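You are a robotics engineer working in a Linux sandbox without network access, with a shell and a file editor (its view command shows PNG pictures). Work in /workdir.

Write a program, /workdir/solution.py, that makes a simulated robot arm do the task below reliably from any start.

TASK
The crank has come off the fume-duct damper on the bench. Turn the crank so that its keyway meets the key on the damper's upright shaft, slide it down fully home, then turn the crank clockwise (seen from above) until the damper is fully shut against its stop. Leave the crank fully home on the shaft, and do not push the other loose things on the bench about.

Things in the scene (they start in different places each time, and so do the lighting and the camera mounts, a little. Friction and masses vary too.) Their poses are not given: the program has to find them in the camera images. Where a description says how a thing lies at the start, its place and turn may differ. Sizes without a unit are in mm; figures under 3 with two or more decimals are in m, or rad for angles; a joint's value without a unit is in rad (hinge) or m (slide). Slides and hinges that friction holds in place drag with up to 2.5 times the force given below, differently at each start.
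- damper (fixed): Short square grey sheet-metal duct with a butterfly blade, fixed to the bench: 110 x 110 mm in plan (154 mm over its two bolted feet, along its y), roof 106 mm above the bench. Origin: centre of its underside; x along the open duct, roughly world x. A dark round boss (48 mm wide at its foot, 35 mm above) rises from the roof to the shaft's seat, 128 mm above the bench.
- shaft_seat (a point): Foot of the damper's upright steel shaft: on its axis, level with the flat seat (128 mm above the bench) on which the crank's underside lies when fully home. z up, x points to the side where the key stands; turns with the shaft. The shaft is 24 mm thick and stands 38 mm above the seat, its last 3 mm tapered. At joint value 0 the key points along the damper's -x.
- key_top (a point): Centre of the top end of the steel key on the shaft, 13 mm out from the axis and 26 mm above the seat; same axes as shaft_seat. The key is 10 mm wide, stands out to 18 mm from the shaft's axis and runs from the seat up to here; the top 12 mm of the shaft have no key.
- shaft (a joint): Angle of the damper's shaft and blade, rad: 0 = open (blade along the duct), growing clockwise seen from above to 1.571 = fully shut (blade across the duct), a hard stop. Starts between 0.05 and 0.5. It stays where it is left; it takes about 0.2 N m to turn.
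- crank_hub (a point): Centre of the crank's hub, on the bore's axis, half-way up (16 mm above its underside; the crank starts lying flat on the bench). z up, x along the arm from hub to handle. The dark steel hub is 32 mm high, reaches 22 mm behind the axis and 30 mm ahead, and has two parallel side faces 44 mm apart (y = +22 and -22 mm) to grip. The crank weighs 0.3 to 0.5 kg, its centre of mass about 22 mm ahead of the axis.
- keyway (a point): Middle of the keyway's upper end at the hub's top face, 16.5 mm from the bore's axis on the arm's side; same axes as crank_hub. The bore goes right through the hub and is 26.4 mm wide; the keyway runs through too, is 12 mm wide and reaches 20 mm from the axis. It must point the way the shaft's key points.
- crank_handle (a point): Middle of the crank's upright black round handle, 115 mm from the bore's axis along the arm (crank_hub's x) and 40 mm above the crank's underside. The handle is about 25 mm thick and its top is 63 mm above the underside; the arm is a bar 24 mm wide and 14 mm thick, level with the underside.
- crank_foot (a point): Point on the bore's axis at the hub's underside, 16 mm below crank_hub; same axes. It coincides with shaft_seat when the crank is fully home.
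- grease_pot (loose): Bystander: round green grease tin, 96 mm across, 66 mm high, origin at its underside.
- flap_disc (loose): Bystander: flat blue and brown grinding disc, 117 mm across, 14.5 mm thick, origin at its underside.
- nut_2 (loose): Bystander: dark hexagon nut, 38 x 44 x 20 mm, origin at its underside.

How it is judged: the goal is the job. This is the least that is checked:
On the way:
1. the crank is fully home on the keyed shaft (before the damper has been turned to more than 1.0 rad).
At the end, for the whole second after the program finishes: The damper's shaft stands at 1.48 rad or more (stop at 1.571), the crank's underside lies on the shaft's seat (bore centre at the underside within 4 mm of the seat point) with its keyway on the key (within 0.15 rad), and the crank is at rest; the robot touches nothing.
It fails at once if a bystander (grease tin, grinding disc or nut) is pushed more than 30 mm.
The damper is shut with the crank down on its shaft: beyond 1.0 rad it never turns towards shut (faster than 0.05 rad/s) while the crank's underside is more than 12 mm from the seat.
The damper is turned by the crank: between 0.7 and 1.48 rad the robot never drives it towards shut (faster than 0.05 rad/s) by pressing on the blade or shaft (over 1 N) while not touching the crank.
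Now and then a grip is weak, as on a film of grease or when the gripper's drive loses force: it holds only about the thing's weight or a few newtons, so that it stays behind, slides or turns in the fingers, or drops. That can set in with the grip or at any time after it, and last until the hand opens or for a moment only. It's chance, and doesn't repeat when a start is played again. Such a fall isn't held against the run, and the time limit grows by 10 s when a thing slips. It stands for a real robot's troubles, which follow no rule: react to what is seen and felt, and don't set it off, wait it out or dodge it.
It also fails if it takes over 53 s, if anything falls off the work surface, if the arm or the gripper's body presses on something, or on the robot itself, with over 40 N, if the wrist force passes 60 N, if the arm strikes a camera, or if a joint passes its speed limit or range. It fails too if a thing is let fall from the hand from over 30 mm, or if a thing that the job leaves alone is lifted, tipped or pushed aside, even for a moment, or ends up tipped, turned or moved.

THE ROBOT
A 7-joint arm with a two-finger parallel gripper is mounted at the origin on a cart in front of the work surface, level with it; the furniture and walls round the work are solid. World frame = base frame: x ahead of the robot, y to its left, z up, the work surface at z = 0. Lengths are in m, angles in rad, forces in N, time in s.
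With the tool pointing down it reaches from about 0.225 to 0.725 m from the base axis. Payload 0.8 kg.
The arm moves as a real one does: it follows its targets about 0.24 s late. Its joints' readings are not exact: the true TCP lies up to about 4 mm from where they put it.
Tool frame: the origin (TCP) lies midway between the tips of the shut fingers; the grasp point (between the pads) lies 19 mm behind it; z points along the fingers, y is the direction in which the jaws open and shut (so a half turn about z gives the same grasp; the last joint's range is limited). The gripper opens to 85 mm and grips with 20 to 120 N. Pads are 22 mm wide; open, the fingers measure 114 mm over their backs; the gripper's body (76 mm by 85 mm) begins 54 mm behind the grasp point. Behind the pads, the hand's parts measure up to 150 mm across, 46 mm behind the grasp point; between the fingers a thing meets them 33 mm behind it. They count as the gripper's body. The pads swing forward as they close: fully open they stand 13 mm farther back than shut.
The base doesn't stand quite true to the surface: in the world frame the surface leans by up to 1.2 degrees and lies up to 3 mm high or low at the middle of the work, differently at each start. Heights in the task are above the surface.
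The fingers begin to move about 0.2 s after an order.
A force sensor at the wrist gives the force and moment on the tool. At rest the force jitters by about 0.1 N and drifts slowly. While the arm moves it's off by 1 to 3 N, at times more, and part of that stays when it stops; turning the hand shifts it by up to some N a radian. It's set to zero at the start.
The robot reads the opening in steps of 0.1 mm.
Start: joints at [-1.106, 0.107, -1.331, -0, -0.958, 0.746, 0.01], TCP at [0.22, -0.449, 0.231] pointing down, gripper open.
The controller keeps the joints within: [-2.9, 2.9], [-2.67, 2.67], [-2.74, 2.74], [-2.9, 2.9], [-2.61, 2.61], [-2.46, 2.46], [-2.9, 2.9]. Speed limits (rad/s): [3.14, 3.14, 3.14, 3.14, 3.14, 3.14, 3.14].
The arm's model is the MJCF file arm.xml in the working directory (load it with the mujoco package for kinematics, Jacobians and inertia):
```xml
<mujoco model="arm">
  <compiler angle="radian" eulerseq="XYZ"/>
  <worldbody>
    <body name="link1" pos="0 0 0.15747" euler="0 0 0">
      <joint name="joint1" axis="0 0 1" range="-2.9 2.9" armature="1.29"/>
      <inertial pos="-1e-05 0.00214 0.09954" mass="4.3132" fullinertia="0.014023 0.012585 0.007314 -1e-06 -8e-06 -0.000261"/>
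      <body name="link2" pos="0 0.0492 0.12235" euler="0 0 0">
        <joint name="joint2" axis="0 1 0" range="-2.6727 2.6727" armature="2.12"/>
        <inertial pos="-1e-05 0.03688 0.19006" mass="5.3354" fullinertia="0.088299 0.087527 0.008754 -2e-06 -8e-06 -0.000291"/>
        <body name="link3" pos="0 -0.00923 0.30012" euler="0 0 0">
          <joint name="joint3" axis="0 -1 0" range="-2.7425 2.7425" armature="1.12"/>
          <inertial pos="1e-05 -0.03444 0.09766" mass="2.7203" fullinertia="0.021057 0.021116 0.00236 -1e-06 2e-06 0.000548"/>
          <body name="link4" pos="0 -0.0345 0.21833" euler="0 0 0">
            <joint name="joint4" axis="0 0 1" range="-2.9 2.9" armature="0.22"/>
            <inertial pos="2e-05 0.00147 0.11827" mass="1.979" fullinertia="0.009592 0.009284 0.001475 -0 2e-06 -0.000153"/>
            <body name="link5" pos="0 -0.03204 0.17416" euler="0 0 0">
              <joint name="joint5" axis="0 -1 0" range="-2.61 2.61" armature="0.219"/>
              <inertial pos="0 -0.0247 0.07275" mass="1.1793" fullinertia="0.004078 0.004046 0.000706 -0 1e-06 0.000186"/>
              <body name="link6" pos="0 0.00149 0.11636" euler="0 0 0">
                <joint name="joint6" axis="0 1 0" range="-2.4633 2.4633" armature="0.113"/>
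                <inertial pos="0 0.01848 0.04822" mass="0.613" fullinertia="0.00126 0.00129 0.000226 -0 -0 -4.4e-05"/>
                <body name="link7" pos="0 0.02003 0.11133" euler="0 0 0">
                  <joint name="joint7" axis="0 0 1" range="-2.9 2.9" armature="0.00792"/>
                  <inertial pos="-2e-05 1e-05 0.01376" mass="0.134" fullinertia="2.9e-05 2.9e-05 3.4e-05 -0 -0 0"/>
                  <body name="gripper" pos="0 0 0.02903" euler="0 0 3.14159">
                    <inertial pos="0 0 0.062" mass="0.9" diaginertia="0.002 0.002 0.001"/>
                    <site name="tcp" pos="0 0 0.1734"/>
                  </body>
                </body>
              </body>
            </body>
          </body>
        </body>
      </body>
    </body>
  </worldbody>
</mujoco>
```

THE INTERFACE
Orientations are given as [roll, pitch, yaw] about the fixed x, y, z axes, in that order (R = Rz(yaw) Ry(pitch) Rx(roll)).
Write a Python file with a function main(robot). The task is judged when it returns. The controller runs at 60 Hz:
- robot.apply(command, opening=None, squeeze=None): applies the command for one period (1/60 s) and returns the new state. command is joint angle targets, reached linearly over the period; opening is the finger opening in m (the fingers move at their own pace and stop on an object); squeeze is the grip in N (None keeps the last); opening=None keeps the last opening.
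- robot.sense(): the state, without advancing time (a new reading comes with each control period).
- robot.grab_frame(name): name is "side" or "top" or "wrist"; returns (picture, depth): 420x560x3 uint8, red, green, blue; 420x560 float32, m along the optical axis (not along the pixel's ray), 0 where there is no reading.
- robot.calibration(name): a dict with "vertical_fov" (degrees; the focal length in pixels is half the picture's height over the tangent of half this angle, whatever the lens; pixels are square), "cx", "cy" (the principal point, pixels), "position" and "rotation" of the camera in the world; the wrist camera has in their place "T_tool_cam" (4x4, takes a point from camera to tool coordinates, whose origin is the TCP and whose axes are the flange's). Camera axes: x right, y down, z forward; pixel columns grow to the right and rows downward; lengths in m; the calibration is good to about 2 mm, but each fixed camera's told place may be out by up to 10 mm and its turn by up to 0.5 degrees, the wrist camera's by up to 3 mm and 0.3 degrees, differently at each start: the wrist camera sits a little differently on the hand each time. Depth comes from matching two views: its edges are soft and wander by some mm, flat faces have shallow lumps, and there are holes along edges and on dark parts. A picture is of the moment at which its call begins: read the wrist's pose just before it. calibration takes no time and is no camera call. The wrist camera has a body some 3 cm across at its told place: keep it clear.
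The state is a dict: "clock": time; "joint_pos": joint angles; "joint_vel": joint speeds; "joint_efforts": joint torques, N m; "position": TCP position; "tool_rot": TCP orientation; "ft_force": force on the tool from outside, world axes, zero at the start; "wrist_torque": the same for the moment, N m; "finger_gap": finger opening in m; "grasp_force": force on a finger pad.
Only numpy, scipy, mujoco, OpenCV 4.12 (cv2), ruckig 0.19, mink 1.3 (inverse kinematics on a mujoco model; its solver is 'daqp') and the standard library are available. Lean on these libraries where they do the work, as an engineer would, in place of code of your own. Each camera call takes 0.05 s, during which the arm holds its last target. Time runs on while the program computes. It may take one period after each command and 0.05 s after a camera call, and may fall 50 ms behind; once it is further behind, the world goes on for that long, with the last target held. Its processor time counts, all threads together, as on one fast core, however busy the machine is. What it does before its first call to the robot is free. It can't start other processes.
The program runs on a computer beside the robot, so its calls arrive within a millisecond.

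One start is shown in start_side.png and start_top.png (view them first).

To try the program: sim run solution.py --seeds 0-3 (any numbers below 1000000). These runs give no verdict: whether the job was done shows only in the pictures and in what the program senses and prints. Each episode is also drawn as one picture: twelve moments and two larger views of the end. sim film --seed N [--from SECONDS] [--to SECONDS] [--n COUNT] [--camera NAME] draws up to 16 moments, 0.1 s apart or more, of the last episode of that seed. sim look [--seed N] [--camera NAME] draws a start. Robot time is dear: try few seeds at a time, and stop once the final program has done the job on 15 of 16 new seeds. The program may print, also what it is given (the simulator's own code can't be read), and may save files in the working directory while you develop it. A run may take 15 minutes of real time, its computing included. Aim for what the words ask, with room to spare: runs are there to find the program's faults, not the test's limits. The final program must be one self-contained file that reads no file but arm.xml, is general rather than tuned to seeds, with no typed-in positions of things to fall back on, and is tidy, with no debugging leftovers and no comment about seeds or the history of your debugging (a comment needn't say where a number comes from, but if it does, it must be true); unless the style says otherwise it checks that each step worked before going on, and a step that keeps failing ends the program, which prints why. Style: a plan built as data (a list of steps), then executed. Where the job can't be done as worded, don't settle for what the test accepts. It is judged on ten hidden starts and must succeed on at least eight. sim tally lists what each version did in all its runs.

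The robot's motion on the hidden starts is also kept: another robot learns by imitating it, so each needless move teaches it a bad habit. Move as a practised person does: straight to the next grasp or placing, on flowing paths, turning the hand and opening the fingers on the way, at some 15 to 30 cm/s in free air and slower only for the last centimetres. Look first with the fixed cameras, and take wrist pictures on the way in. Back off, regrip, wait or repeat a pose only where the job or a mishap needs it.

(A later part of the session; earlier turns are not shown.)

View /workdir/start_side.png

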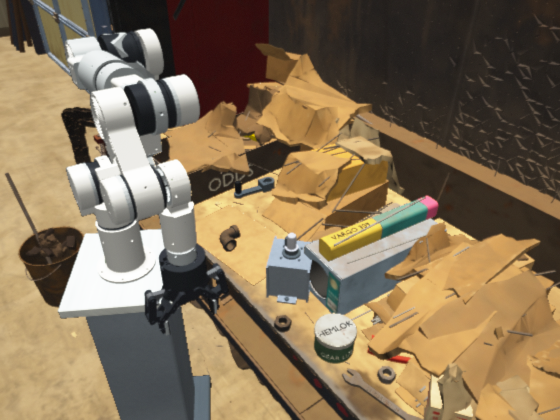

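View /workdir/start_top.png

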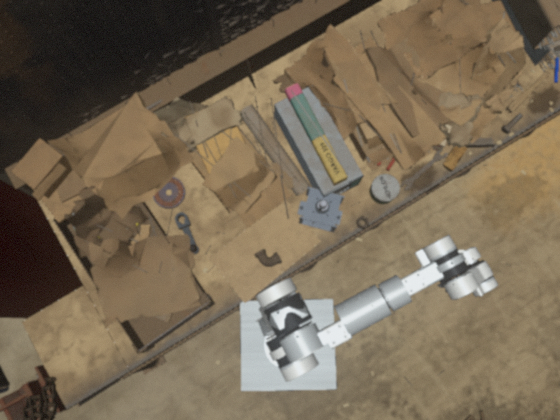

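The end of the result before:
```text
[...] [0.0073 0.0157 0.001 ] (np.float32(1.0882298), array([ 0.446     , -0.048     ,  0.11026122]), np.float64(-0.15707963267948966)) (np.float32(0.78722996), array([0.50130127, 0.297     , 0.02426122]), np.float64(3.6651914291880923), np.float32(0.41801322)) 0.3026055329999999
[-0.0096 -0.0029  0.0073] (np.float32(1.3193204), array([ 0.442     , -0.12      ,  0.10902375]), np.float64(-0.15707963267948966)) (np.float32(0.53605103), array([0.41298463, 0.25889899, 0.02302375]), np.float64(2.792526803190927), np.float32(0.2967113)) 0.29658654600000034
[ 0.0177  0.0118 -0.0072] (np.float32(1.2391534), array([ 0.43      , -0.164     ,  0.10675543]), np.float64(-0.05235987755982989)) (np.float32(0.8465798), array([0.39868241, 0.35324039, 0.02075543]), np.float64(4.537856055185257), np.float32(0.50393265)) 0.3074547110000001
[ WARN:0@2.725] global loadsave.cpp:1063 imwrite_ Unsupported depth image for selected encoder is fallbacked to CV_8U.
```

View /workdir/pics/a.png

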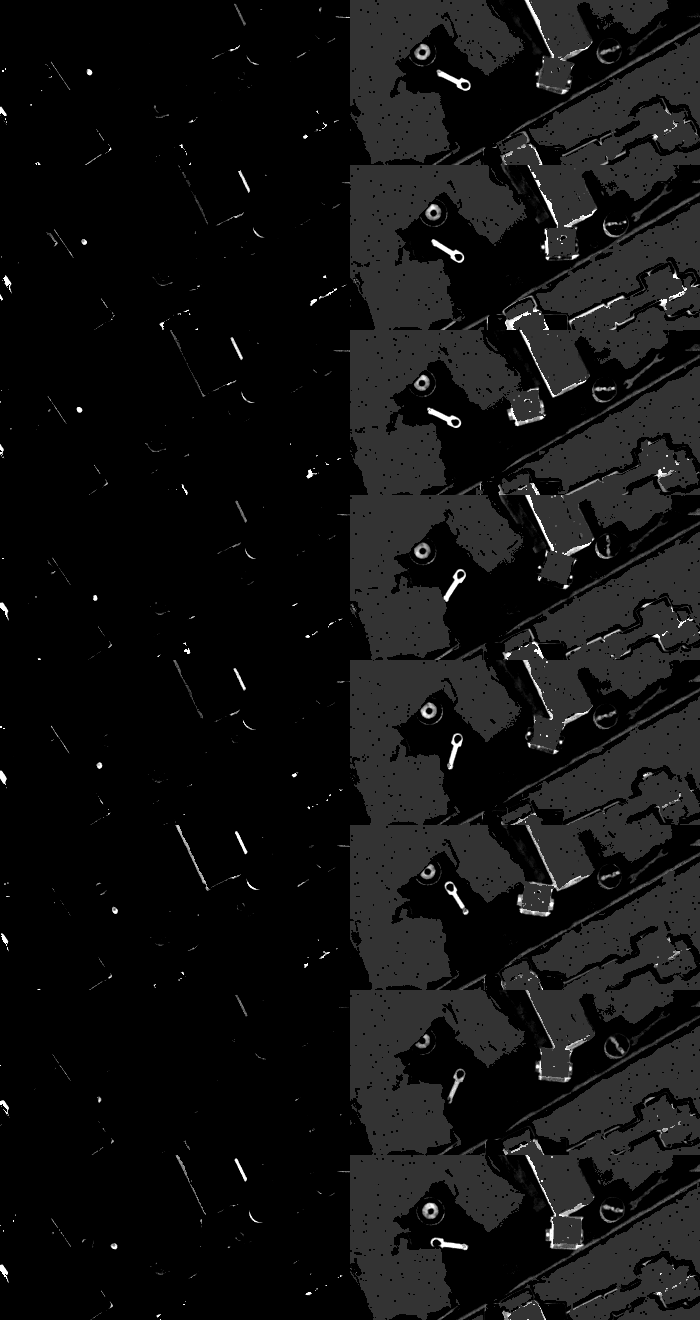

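```bash
cd /workdir; cat > fly.py <<'E'
exec(open('coarse.py').read().split("if __name__")[0])
import mujoco, mink, pickle, time
def rot(yaw): return Rotation.from_euler('xyz',[np.pi,0,yaw]).as_matrix()
def main(robot):
    m=mujoco.MjModel.from_xml_path('arm.xml'); cfg=mink.Configuration(m)
    s=robot.sense(); q0=s['joint_pos'].copy(); cfg.update(q0)
    ft=mink.FrameTask('tcp','site',1.,1.); pt=mink.PostureTask(m,[0,.01,.01,.01,.01,.01,0]); pt.set_target(q0)
    top=robot.grab_frame('top'); sh=fixed(top,robot.calibration('top'))
    w,dam,cr,_,_=survey(sh); print(dam,cr)
    log=[];shots=[]
    cur=np.r_[s['position'],s['tool_rot'][2]]
    def tick(x):
        ft.set_target(mink.SE3.from_rotation_and_translation(mink.SO3.from_matrix(rot(x[3])),x[:3]))
        for _ in range(2): cfg.integrate_inplace(mink.solve_ik(cfg,[ft,pt],1,'daqp',damping=1e-3),1)
        st=robot.apply(cfg.q.copy(),opening=.064); log.append((x.copy(),cfg.q.copy(),st))
    def snap(tag):
        st=robot.sense(); shots.append((tag,st,robot.grab_frame('wrist')))
    def go(x,T,tag,hold=0,every=0):
        nonlocal cur
        x=np.array(x); n=int(T*60)
        for i in range(1,n+1):
            u=i/n; tick(cur+(x-cur)*(10*u**3-15*u**4+6*u**5))
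            if every and i%every==0: snap(tag+'m')
        cur=x
        for i in range(int(hold*60)): tick(x)
        snap(tag)
    d=dam[1]; c=cr[1]
    go([d[0]-.08,d[1]-.03,.26,-.3],2,'d0',.7,40)
    go([d[0]-.07,d[1],.21,-.3],1,'d1',.7)
    go([d[0]-.03,d[1],.21,-.3],.7,'d2',.7)
    go([d[0],d[1],.2,-.3],.7,'d3',.7)
    az=np.arctan2(c[1],c[0]); yaw=az+np.clip((cr[2]-az)%(2*np.pi)-np.pi,-2.85,2.85)
    go([.33,.12,.24,yaw/2],1.6,'v')
    go([c[0],c[1],.2,yaw],1.6,'c0',.7,30)
    go([c[0],c[1],.14,yaw],.8,'c1',.7)
    pickle.dump(dict(log=log,shots=shots,cal=robot.calibration('wrist'),dam=dam,cr=cr,top=top,top_cal=robot.calibration('top')),open('data/fly_%d.pkl'%(c[0]*1e4),'wb'))
E
sim run fly.py --seeds 0-2; cat > v3.py <<'E'
from util import *
import sys
for k,f in enumerate(sorted(glob.glob('data/fly*'))):
    d=pickle.load(open(f,'rb'))
    S=[s for s in d['shots'] if s[0] in('d0','d1','d2','d3','c0','c1')]
    ims=[s[2][0][...,::-1] for s in S]
    cv2.imwrite('pics/f%d.png'%k,np.vstack([np.hstack(ims[:3]),np.hstack(ims[3:])]))
E
python v3.py
```

View /workdir/pics/f0.png

View /workdir/pics/f2.png

```text
seed 0: ran (15.02 s, 0.42 s of it while the program computed)
  peaks (forces smoothed over 0.04 s; joint_speed as a share of its limit): {'wrist_N': 1.24, 'joint_speed': 0.23}
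  printed:
    (np.float32(1.2428606), array([ 0.442    , -0.124    ,  0.1205889]), np.float64(-0.2617993877991494)) (np.float32(0.89055246), array([0.43330127, 0.255     , 0.0345889 ]), np.float64(2.6179938779914944), np.float32(0.45109296))
seed 1: ran (14.98 s, 0.38 s of it while the program computed)
  peaks (forces smoothed over 0.04 s; joint_speed as a share of its limit): {'wrist_N': 1.51, 'joint_speed': 0.47}
  printed:
    (np.float32(1.2990298), array([ 0.434     , -0.004     ,  0.10329693]), np.float64(0.2617993877991494)) (np.float32(0.9077468), array([0.373     , 0.27669873, 0.01729693]), np.float64(1.0471975511965976), np.float32(0.46197054))
seed 2: ran (15.0 s, 0.4 s of it while the program computed)
  peaks (forces smoothed over 0.04 s; joint_speed as a share of its limit): {'wrist_N': 1.21, 'joint_speed': 0.48}
  printed:
    (np.float32(1.1875722), array([ 0.442     , -0.116     ,  0.11836521]), np.float64(-0.3665191429188092)) (np.float32(0.9299071), array([0.405     , 0.24069873, 0.03236521]), np.float64(1.0471975511965976), np.float32(0.4503904))
seed 0 drawn, picture: /workdir/pics/film_11_0.png
seed 1 drawn, picture: /workdir/pics/film_11_1.png
seed 2 drawn, picture: /workdir/pics/film_11_2.png
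3 run
```

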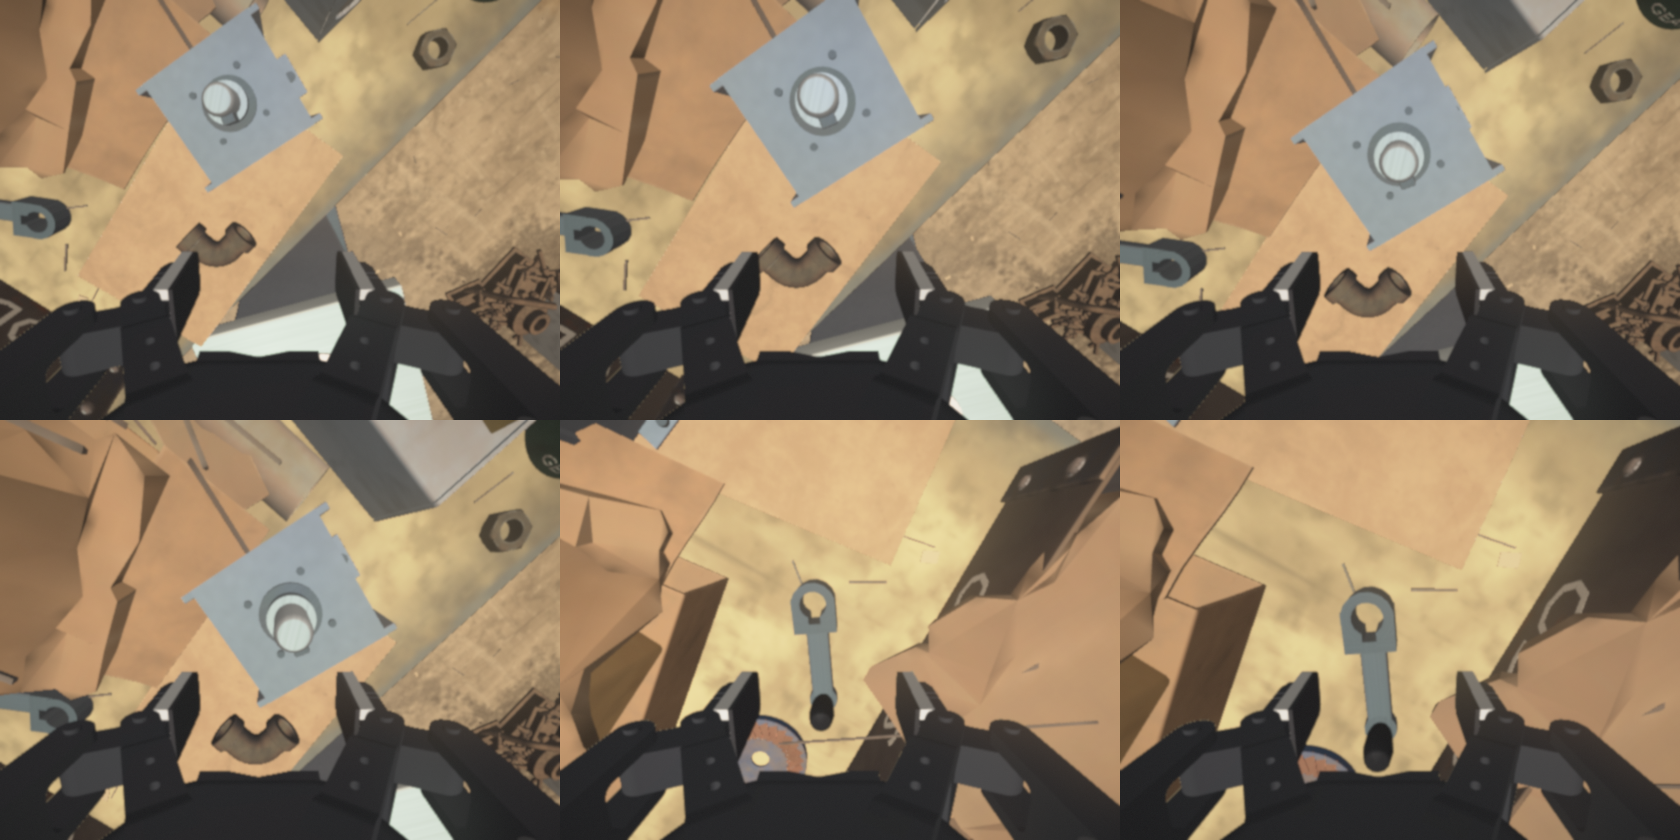

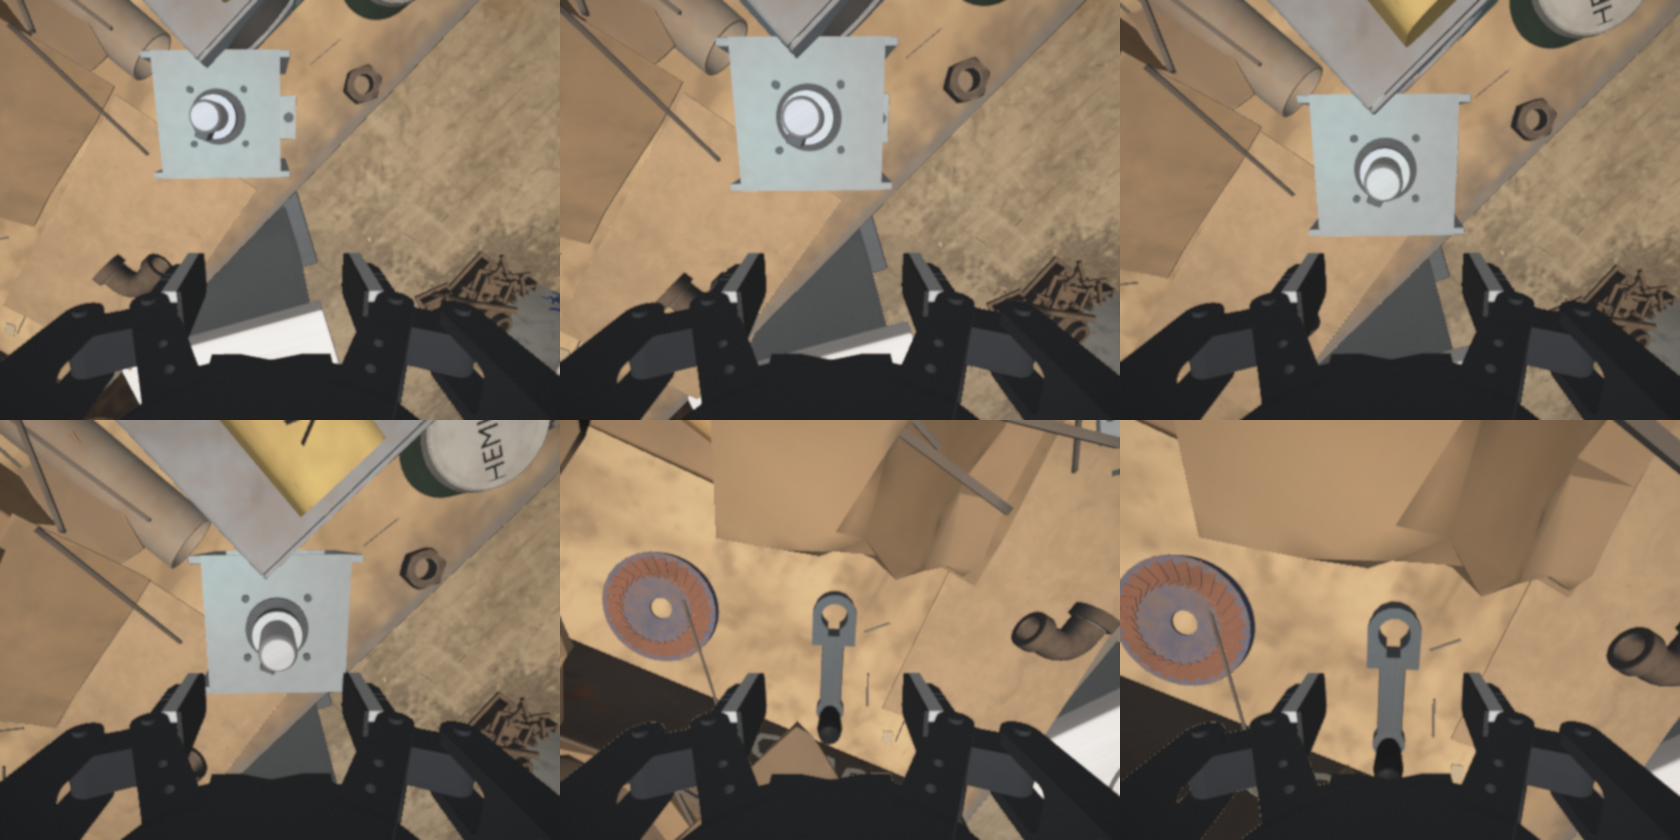

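```bash
cd /workdir; cat > v4.py <<'E'
from util import *
from coarse import *
np.set_printoptions(precision=4,suppress=True,linewidth=200)
def wshot(s,cal):
    T=np.eye(4);T[:3,:3]=Rotation.from_euler('xyz',s[1]['tool_rot']).as_matrix();T[:3,3]=s[1]['position']
    return Shot(*s[2],cal,T@cal['T_tool_cam'])
if __name__=='__main__':
  rows=[]
  for k,f in enumerate(sorted(glob.glob('data/fly*'))):
    d=pickle.load(open(f,'rb'))
    S=[s for s in d['shots'] if s[0] in('d0','d1','d2','d3')]
    r1=[];r2=[]
    for s in S:
        sh=wshot(s,d['cal']); P=sh.cloud()
        near=(np.hypot(*(P[...,:2]-d['dam'][1][:2]).transpose(2,0,1))<.04)&(P[...,2]>.155)
        c=np.median(P[near],0); u,v=sh.project(c).astype(int)
        roof=(np.hypot(*(P[...,:2]-c[:2]).transpose(2,0,1))<.05)&(P[...,2]<.115)
        print(s[0],c,np.percentile(P[near][:,2],80),np.median(P[roof][:,2]),np.std(P[roof][:,2]),sh.p)
        sl=np.s_[v-40:v+40,u-40:u+40]
        r1.append(cv2.resize(sh.rgb[sl][...,::-1],None,fx=5,fy=5,interpolation=cv2.INTER_CUBIC)); r2.append(cv2.resize(cmap(np.nan_to_num(P[...,2]),.1,.175,sh.depth>0)[sl],None,fx=5,fy=5,interpolation=0))
    rows+=[np.hstack(r1)]+([np.hstack(r2)] if k==0 else [])
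    L=d['log']
    if k<2:
      for x,q,st in L[:400:12]: print('%.2f'%st['clock'],(st['position']-x[:3])*1e3,(st['joint_pos']-q)*1e3,st['ft_force'].round(1),st['wrist_torque'].round(2))
  cv2.imwrite('pics/a.png',np.vstack(rows))
E
python v4.py
```

View /workdir/pics/a.png

```text
d0 [ 0.4415 -0.0209  0.167 ] 0.16794583987924763 0.10754141043010418 0.001748903520184044 [ 0.4167 -0.0571  0.403 ]
d1 [ 0.4419 -0.0201  0.167 ] 0.16773293953909327 0.10741440041191114 0.0017470677029872205 [ 0.4268 -0.027   0.3531]
d2 [ 0.4169 -0.002   0.2952] 0.30399191651966334 0.10743904656578948 0.003129117894950765 [ 0.4666 -0.0269  0.3531]
d3 [ 0.4449 -0.0081  0.2834] 0.29313097820737527 0.10675302746889076 0.0019947579116970887 [ 0.4966 -0.027   0.3431]
0.40 [ 0.1082 -0.0651  0.0631] [-0.9047 13.4116 14.5339  1.2761 -0.5258 13.0308 -0.8268] [ 0.3  0.2 -0. ] [-0.01 -0.01  0.  ]
0.60 [-1.1589 -4.9073 -0.6009] [-7.4871 19.4205 18.8089  1.1526  3.5367  9.9627  1.2965] [ 0.1 -0.  -0.2] [-0.01  0.    0.  ]
0.80 [ -6.8489 -21.8178  -2.2165] [-34.2485  50.8915  45.0744   0.8623  19.9005  16.0078   9.2382] [-0.2 -0.6  0.1] [-0.02  0.   -0.01]
1.00 [-14.8631 -46.5955  -3.494 ] [-79.7392  97.4858  83.0698   0.1017  40.8324  26.1411  12.3089] [ 0.1 -0.8  1.1] [-0.04  0.01  0.01]
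1.25 [-19.2537 -63.387   -3.1452] [-125.9135  113.7412   90.1459   -0.3818   51.3568   23.8277   -1.7359] [ 0.4 -0.5  0.5] [-0.09  0.02  0.02]
1.45 [-25.0588 -83.8304  -4.5005] [-197.9228  120.3467   84.0835   -0.5291   57.983    17.9184  -33.4905] [ 2.9  1.9 -0.6] [-0.03  0.    0.03]
1.65 [-24.6853 -87.0496  -4.0384] [-237.1341   77.5724   46.567    -0.1556   42.4966    5.8945  -66.1802] [ 0.4  4.  -0.6] [ 0.01 -0.01  0.03]
1.90 [-15.7062 -59.8683  -1.7813] [-177.4782   11.5039    2.8275    1.4494   12.2671   -4.0587  -61.0912] [3.2 5.2 1.8] [ 0.17 -0.08  0.06]
2.10 [-14.1785 -50.91    -2.0469] [-150.4115  -16.1827  -17.1143   -0.2943   -1.2043   -9.848   -52.4647] [ 2.   3.2 -0.1] [ 0.01 -0.01  0.06]
2.30 [ -8.6966 -27.5401  -0.4855] [-81.0212 -22.0778 -17.511    0.3222  -6.1704  -7.9039 -28.714 ] [3.5 4.5 0.6] [ 0.06 -0.03  0.07]
2.55 [-2.3821 -5.2993  0.8895] [-15.6345 -10.5592  -6.0255   0.1407  -3.0582  -2.576   -6.3668] [ 2.4  4.3 -0.2] [ 0.05 -0.03  0.07]
2.75 [-0.5517 -1.208   0.2762] [-3.4454 -2.9591 -1.7521 -0.0537 -1.0293 -0.7257 -1.3355] [2.2 3.8 0.1] [ 0.04 -0.01  0.07]
2.95 [-0.0252 -0.4717  0.054 ] [-1.1933 -0.5588 -0.4618 -0.1087 -0.3708 -0.216  -0.2827] [ 1.8  3.8 -0.1] [ 0.03 -0.02  0.07]
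3.15 [ 0.1429 -0.2208  0.0445] [-0.4464 -0.048  -0.1175 -0.1131 -0.1401 -0.0723 -0.0641] [2.1 4.  0.2] [ 0.03 -0.02  0.07]
3.40 [ 0.0754 -0.4952  0.7343] [-1.2271 -0.1094  1.4195 -0.1161 -0.5045  1.0856 -1.1507] [2.  3.9 0.3] [ 0.02 -0.02  0.07]
3.60 [-1.2004 -5.0165  9.3271] [-14.0263  -2.0187  19.7934  -0.2083  -6.0549  15.0058 -13.7478] [ 2.1  3.8 -0.4] [0.03 0.   0.07]
3.80 [ -2.8343 -10.6876  18.4676] [-29.9018  -6.433   37.6439  -0.22   -14.1286  28.6537 -29.5872] [2.7 3.7 0.2] [ 0.02 -0.    0.08]
4.00 [ -3.3251 -11.2337  18.77  ] [-31.2043  -9.2162  36.2812  -0.0908 -16.5423  29.2357 -31.3686] [ 1.8  4.1 -0.7] [ 0.03 -0.02  0.07]
4.20 [-1.8905 -6.0365  9.9539] [-16.7077  -5.6037  18.6509   0.0525  -9.7795  15.6886 -17.2805] [ 2.1  3.3 -0.1] [ 0.04 -0.02  0.07]
4.40 [-0.3246 -1.4347  2.4098] [-3.9651 -1.2208  4.4733  0.0284 -2.504   3.845  -4.3201] [2.  4.  0.3] [ 0.04 -0.02  0.07]
4.60 [ 0.2716 -0.3579  0.7362] [-0.9147 -0.418   1.1308 -0.0527 -0.4442  0.7318 -0.7861] [2.4 3.6 0.1] [ 0.03 -0.01  0.07]
4.80 [ 0.3148 -0.1428  0.3135] [-0.3213 -0.1933  0.3256 -0.0556 -0.0684  0.1308 -0.1105] [2.2 3.9 0.2] [ 0.02 -0.02  0.08]
5.05 [ 0.2763 -0.0637  0.1504] [-0.0927 -0.0621  0.0619 -0.0654 -0.0039  0.0127 -0.0007] [2.1 3.7 0.3] [ 0.02 -0.01  0.07]
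5.25 [-6.6005 -0.0385 -0.0565] [  0.0615 -21.1889 -16.1518  -0.0938  -9.4564  -4.2289   0.0564] [2.  4.  0.1] [ 0.02 -0.01  0.08]
5.45 [-19.9613  -0.0055  -0.9461] [  0.2288 -60.5896 -49.1303  -0.0825 -26.8749 -13.7763   0.1941] [ 2.1  3.6 -0.1] [0.03 0.01 0.07]
5.65 [-15.2817   0.0337  -0.5498] [  0.258  -46.572  -38.79    -0.059  -20.2595 -11.6916   0.2856] [ 3.   4.  -0.9] [ 0.03 -0.02  0.07]
5.85 [-3.8495  0.0586 -0.577 ] [  0.2403 -10.8939 -10.247   -0.0608  -5.1988  -3.3852   0.2832] [ 2.3  3.7 -0.1] [ 0.03 -0.03  0.07]
6.05 [-0.6801  0.0824  0.001 ] [ 0.2694 -2.2494 -1.9709 -0.0535 -1.1904 -0.5652  0.2785] [2.3 3.6 0.3] [ 0.02 -0.02  0.07]
6.25 [-0.0204  0.0769  0.1744] [ 0.2647 -0.7894 -0.434  -0.0667 -0.3059 -0.0526  0.2876] [1.9 4.  0.2] [ 0.03 -0.01  0.07]
6.50 [0.144  0.0845 0.1222] [ 0.2735 -0.2406 -0.0981 -0.058  -0.0683  0.0017  0.087 ] [ 1.8  3.8 -0. ] [ 0.03 -0.02  0.07]
6.70 [-4.8836  0.084   1.8356] [  0.3157 -15.8961  -9.139   -0.0699  -7.7325  -1.013    0.0766] [1.4 3.5 0.3] [ 0.03 -0.    0.07]
6.90 [-14.4536   0.1016   5.1529] [  0.4224 -46.0115 -27.5379  -0.0821 -21.8037  -3.5324   0.0992] [ 2.1  3.7 -0.3] [0.03 0.01 0.08]
7.10 [-11.412    0.1194   3.5611] [  0.3634 -35.3626 -22.8682  -0.0115 -16.7221  -3.5691   0.0768] [1.7 4.2 0.4] [ 0.03 -0.03  0.07]
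7.30 [-2.9623 -0.0273  0.4801] [ 0.0086 -8.1764 -6.1505 -0.0537 -4.3145 -1.0531  0.0173] [ 2.1  3.2 -0.3] [ 0.03 -0.03  0.07]
d0 [ 0.4314 -0.1249  0.1641] 0.16485713448267422 0.10481982443518911 0.0018862624615572621 [ 0.4246 -0.1692  0.403 ]
d1 [ 0.4317 -0.1236  0.1641] 0.164788437050325 0.10470110809582418 0.0018912669777195056 [ 0.4347 -0.1391  0.3533]
d2 [ 0.4236 -0.1145  0.2941] 0.3034162136397013 0.10442138981644483 0.0021110441856179774 [ 0.4746 -0.139   0.3531]
d3 [ 0.4509 -0.1197  0.2819] 0.2918861704559265 0.10424597167879095 0.018263747259922365 [ 0.5045 -0.139   0.3431]
0.42 [0.0665 0.0262 0.0022] [-0.9494 15.7169 16.7754  1.3318 -0.716  15.254  -0.8714] [ 0.2 -0.2 -0.3] [ 0.02 -0.01  0.01]
0.62 [-1.7978 -2.492  -0.6754] [-6.5711 13.7017 12.7158  1.2574  1.969   9.9105  2.1493] [ 0.2  0.2 -0.3] [0.01 0.   0.  ]
0.82 [ -7.5861 -15.2129  -2.2422] [-29.2651  32.5758  26.973    1.0431  13.4353  10.0691  14.0644] [ 0.2 -0.4  0.7] [-0.01  0.01  0.01]
1.02 [-16.1555 -33.4254  -3.9429] [-65.655   63.4856  51.4214   0.1828  27.1425  15.5103  26.154 ] [ 0.2 -0.6  0.7] [-0.02  0.02  0.  ]
1.27 [-21.0066 -45.5084  -4.1876] [-96.9362  73.6685  56.7     -0.2044  33.5393  14.2042  26.2619] [-1.5 -1.4  0.1] [-0.04  0.02  0.  ]
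1.47 [-27.992  -60.4892  -5.925 ] [-143.297    79.6667   54.4608   -0.6003   37.9091   10.8405   21.0655] [ 0.6  0.3 -1.8] [-0.02  0.01  0.01]
1.67 [-28.3502 -62.9451  -5.6326] [-162.8831   56.7853   33.0443   -0.2834   29.9981    3.1943    8.1568] [-1.   1.2 -0.9] [ 0.01  0.   -0.  ]
1.92 [-18.6732 -43.2377  -3.0733] [-119.1271   17.0855    5.8298    0.8667   12.5543   -3.3386   -1.5537] [-0.2  1.7  1.6] [ 0.11 -0.06 -0.01]
2.12 [-15.9403 -36.8334  -2.5224] [-102.2157    1.0517   -5.5998   -0.3065    5.0658   -7.5955   -4.5598] [ 0.2  1.8 -0.7] [ 0.01  0.   -0.  ]
2.32 [ -9.4924 -19.5411  -2.457 ] [-55.7735  -5.4733 -10.305    0.0956   0.7472  -5.9782  -3.2826] [ 0.7  1.9 -0.4] [ 0.04  0.   -0.  ]
2.57 [-1.7416 -4.0255  0.5816] [-11.1249  -4.9992  -3.1516  -0.0978   0.1227  -1.8444  -0.926 ] [0.3 1.5 0.6] [ 0.02 -0.02 -0.01]
2.77 [-0.3697 -1.08    0.1635] [-2.6593 -1.476  -1.0471 -0.245   0.0477 -0.5356 -0.2803] [0.4 1.7 0. ] [-0.  0.  0.]
2.97 [-0.0283 -0.5057  0.0254] [-0.9359 -0.2375 -0.292  -0.2784  0.0527 -0.175  -0.097 ] [ 0.2  1.3 -0.1] [ 0.01 -0.01 -0.  ]
3.17 [ 0.0858 -0.3062  0.0316] [-0.3442  0.0054 -0.0714 -0.2875  0.0559 -0.0648 -0.0368] [ 0.4  1.3 -0.1] [ 0.01 -0.    0.  ]
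3.42 [-0.0067 -0.5996  0.7109] [-1.1338  0.2021  1.6342 -0.2847 -0.2499  1.1566 -1.0814] [ 0.4  1.1 -0.1] [ 0.01  0.   -0.  ]
3.62 [-1.3936 -5.1695  9.293 ] [-13.2344   2.1356  22.7362  -0.3917  -4.3795  15.8548 -12.9521] [0.  0.8 0.6] [0.   0.02 0.  ]
3.82 [ -3.7202 -10.6458  17.4213] [-28.5264   4.1048  43.2348  -0.3825 -11.2426  30.4433 -28.1909] [-0.1  1.7  0.8] [-0.01 -0.   -0.01]
4.02 [ -3.6849 -11.2706  18.4149] [-30.1427   0.894   42.7561  -0.2677 -12.3186  31.1802 -30.3101] [ 0.5  1.5 -0.7] [ 0.01 -0.   -0.  ]
4.22 [-2.0498 -6.0542  9.914 ] [-16.2635  -0.4427  22.2453  -0.1223  -7.3883  16.7785 -16.8577] [ 0.3  1.8 -0.2] [ 0.01 -0.01 -0.01]
4.42 [-0.3707 -1.5303  2.6075] [-3.861  -0.4967  5.3938 -0.1571 -1.9495  4.1075 -4.2337] [0.1 1.4 0. ] [ 0. -0. -0.]
4.62 [ 0.1887 -0.5368  0.8708] [-0.9145 -0.5569  1.3    -0.2446 -0.3388  0.7644 -0.7687] [0.4 1.4 0.6] [ 0.  0. -0.]
4.82 [ 0.2432 -0.3186  0.4701] [-0.3323 -0.5731  0.3632 -0.2504 -0.03    0.1324 -0.1163] [0.6 1.6 0.2] [ 0.   -0.   -0.01]
5.07 [ 0.2697 -0.0496  0.3405] [-0.0905 -0.5913  0.069   0.1627 -0.001   0.0042 -0.0023] [0.3 1.3 0.2] [ 0.  0. -0.]
5.27 [-6.6595  0.0014  0.2567] [ -4.8539 -20.8378 -16.2694   0.0706  -8.6471  -4.5521  -4.7606] [0.3 1.3 0.4] [ 0.    0.02 -0.  ]
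5.47 [-20.0295   0.1317  -0.8631] [-13.2665 -57.7629 -49.6499   0.0653 -24.3004 -14.7547 -13.0832] [-0.4  1.  -0.1] [ 0.    0.02 -0.01]
5.67 [-15.3113  -0.0244  -0.5536] [ -9.8818 -44.4055 -39.2137   0.184  -18.2937 -12.4464 -10.0086] [ 0.6  1.1 -0.7] [-0.   -0.01 -0.01]
5.87 [-3.8525  0.0524 -0.6009] [ -2.4381 -10.3925 -10.3631   0.2095  -4.6391  -3.5462  -2.6981] [ 0.1  0.4 -0. ] [ 0.   -0.02 -0.  ]
6.07 [-0.7039  0.0428 -0.0166] [-0.4812 -2.1506 -1.9953  0.1599 -1.0678 -0.5938 -0.5049] [-0.1  1.6  0.2] [ 0.   -0.01 -0.01]
6.27 [-0.0637  0.012   0.1465] [-0.1535 -0.736  -0.4443  0.1516 -0.2823 -0.0601 -0.0749] [0.4 1.2 0. ] [ 0.01 -0.   -0.  ]
6.52 [0.1005 0.0086 0.105 ] [-0.0564 -0.2249 -0.0914  0.1463 -0.0698  0.0096 -0.0124] [ 0.2  1.2 -0.1] [ 0.01 -0.   -0.  ]
6.72 [-4.92    0.0086  1.8193] [ -3.04   -15.2368  -9.3392   0.1203  -7.1743  -1.3257  -2.9715] [ 0.5  1.5 -0.5] [ 0.01  0.01 -0.  ]
6.92 [-14.4937  -0.022    5.1421] [ -8.4335 -44.1916 -28.1119   0.0905 -20.2523  -4.3848  -8.3278] [-0.2  1.2  0.8] [ 0.    0.01 -0.01]
7.12 [-11.4468   0.0144   3.5255] [ -6.3865 -34.0212 -23.3438   0.1807 -15.5489  -4.2271  -6.468 ] [1.2 1.8 0.4] [ 0.   -0.01 -0.01]
7.32 [-2.9753  0.093   0.4452] [-1.5773 -7.8691 -6.2864  0.2048 -3.99   -1.2188 -1.7529] [-0.5  1.1 -0.2] [ 0.01 -0.02 -0.01]
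d0 [ 0.4411 -0.1282  0.1696] 0.1705419153109205 0.1106310981068358 0.0010965373853443195 [ 0.4246 -0.1772  0.403 ]
d1 [ 0.4416 -0.1273  0.1694] 0.17020736526277203 0.11023383699351653 0.0011351391691321433 [ 0.4347 -0.1471  0.3532]
d2 [ 0.4243 -0.1222  0.295 ] 0.30341502287514377 0.10983831322279083 0.00219394544659143 [ 0.4746 -0.147   0.3531]
d3 [ 0.4518 -0.1271  0.2835] 0.29265455178715116 0.10956788369899381 0.003768988024820862 [ 0.5046 -0.147   0.3431]
```

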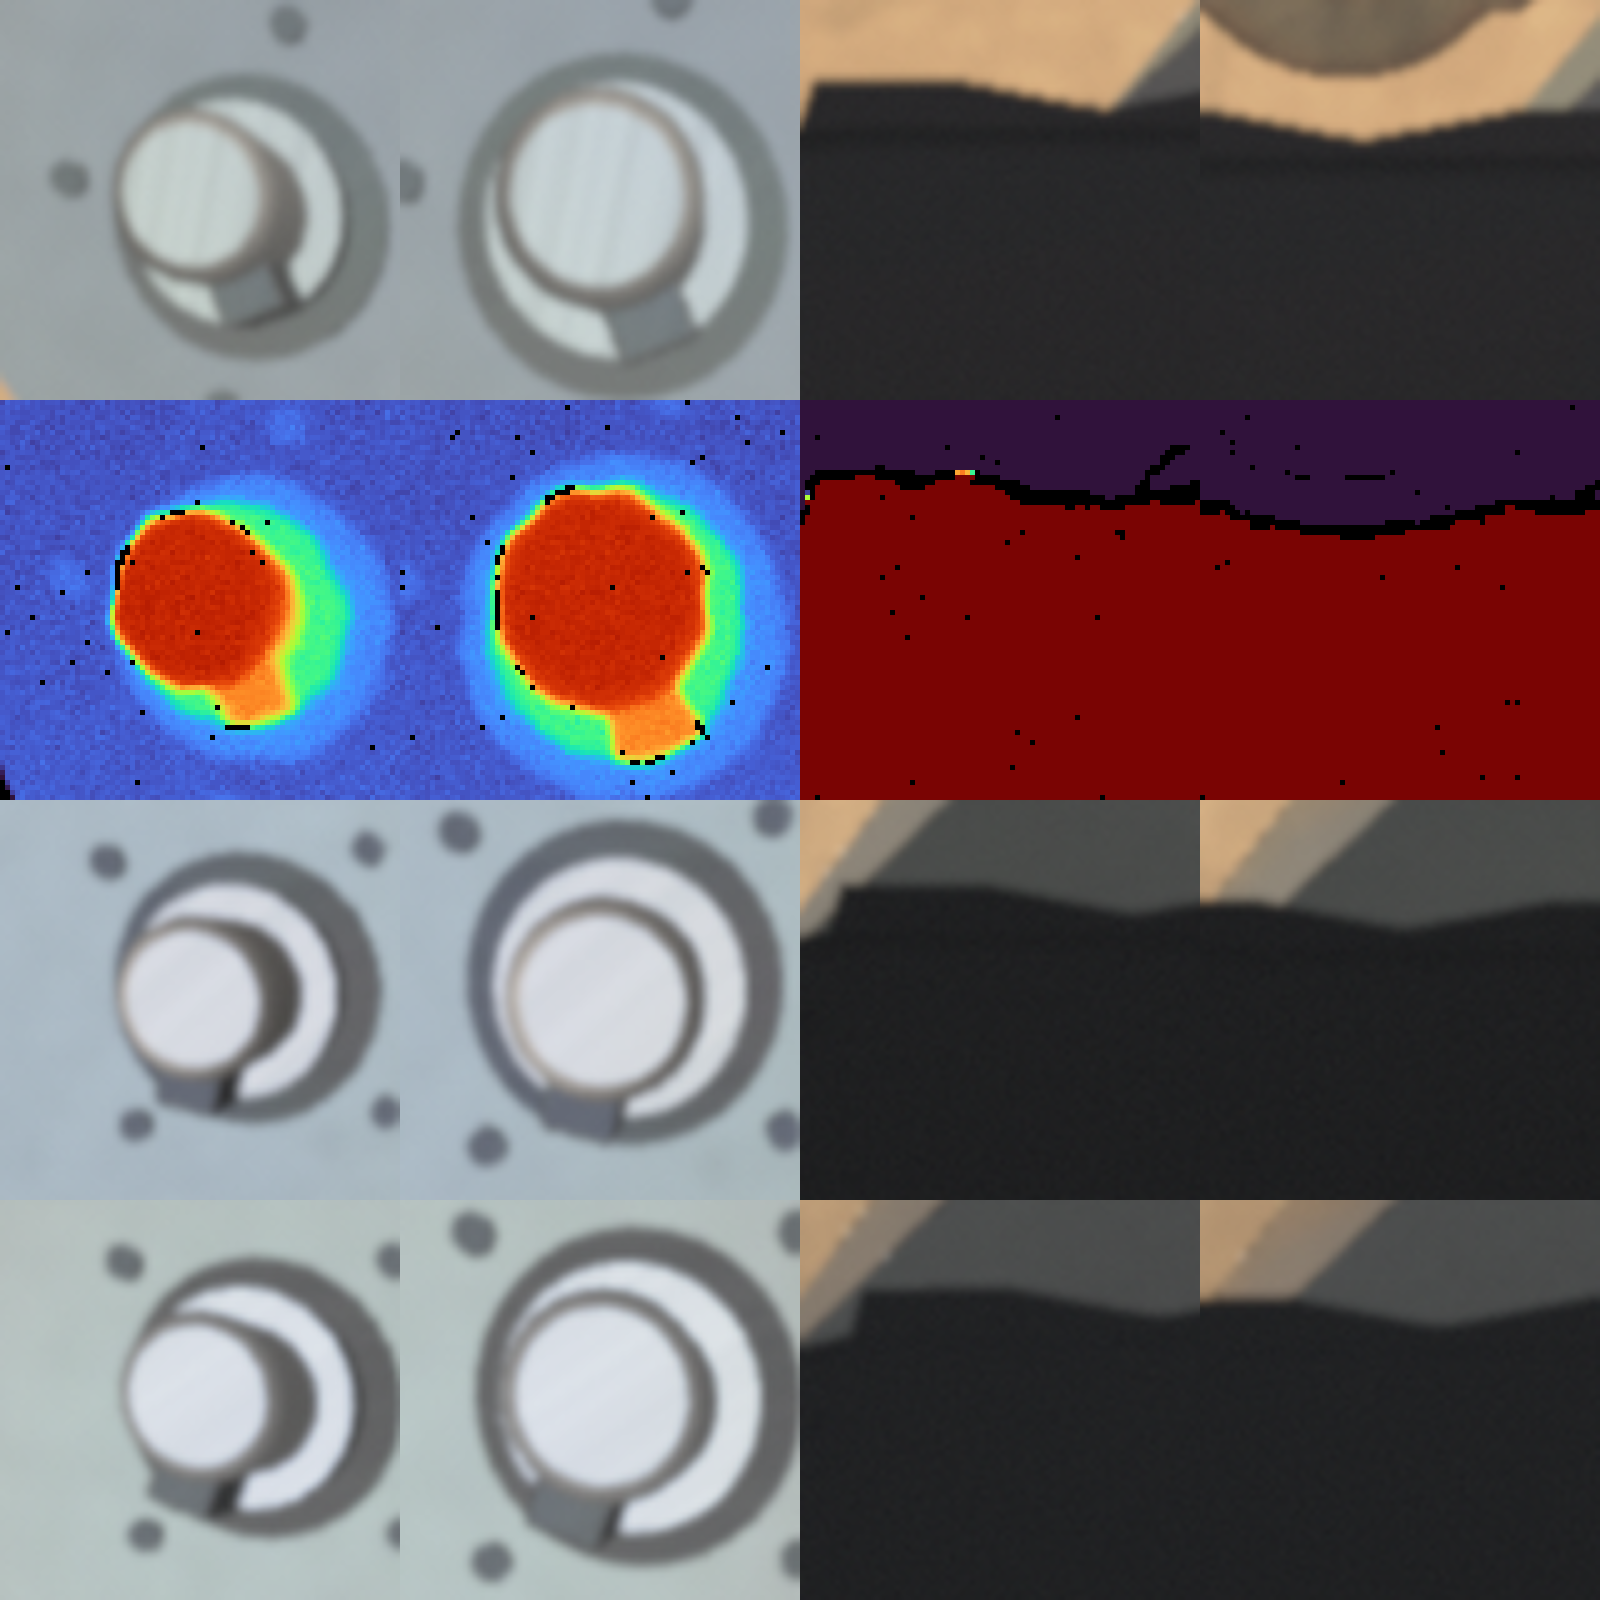

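```bash
cd /workdir; cat > id.py <<'E'
from util import *
from scipy.optimize import least_squares
from scipy.signal import lfilter
for f in sorted(glob.glob('data/fly*')):
    d=pickle.load(open(f,'rb')); L=d['log']
    t=np.array([l[2]['clock'] for l in L]); q=np.array([l[1] for l in L]); m=np.array([l[2]['joint_pos'] for l in L])
    tt=np.arange(t[0],t[-1],1/600); k=np.round(t*60).astype(int); K=np.arange(k[0],k[-1]+1); Q=q[np.searchsorted(k,K,'right')-1]
    for j in (0,1,2,6):
        def res(p):
            u=np.interp(tt-p[0],K/60,Q[:,j])-Q[0,j]
            for T in p[1:]:
                a=np.exp(-1/600/T); u=lfilter([1-a],[1,-a],u)
            return (np.interp(t,tt,u)+Q[0,j]-m[:,j])[t>2]
        r=least_squares(res,[.05,.12,.05],bounds=(1e-4,1)); print(j,r.x.round(3),np.std(r.fun).round(5))
    print([round(l[2]['finger_gap'],4) for l in L[:60:4]])
E
python id.py
```

```text
0 [0.085 0.116 0.035] 0.00039
1 [0.091 0.071 0.071] 0.00188
2 [0.12 0.13 0.  ] 0.00143
6 [0.048 0.113 0.076] 0.00025
[0.0854, 0.0854, 0.0854, 0.084, 0.0754, 0.0662, 0.064, 0.064, 0.064, 0.064, 0.064, 0.064, 0.064, 0.064, 0.064]
0 [0.076 0.115 0.044] 0.00031
1 [0.091 0.071 0.071] 0.00119
2 [0.116 0.131 0.   ] 0.00133
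6 [0.046 0.108 0.082] 0.00023
[0.0854, 0.0854, 0.0854, 0.084, 0.0754, 0.0662, 0.064, 0.064, 0.064, 0.064, 0.064, 0.064, 0.064, 0.064, 0.064]
0 [0.086 0.12  0.029] 0.00022
1 [0.092 0.068 0.068] 0.00116
2 [0.112 0.122 0.006] 0.001
6 [0.046 0.098 0.092] 0.00014
[0.0854, 0.0854, 0.0854, 0.084, 0.0754, 0.0662, 0.064, 0.064, 0.064, 0.064, 0.064, 0.064, 0.064, 0.064, 0.064]
```

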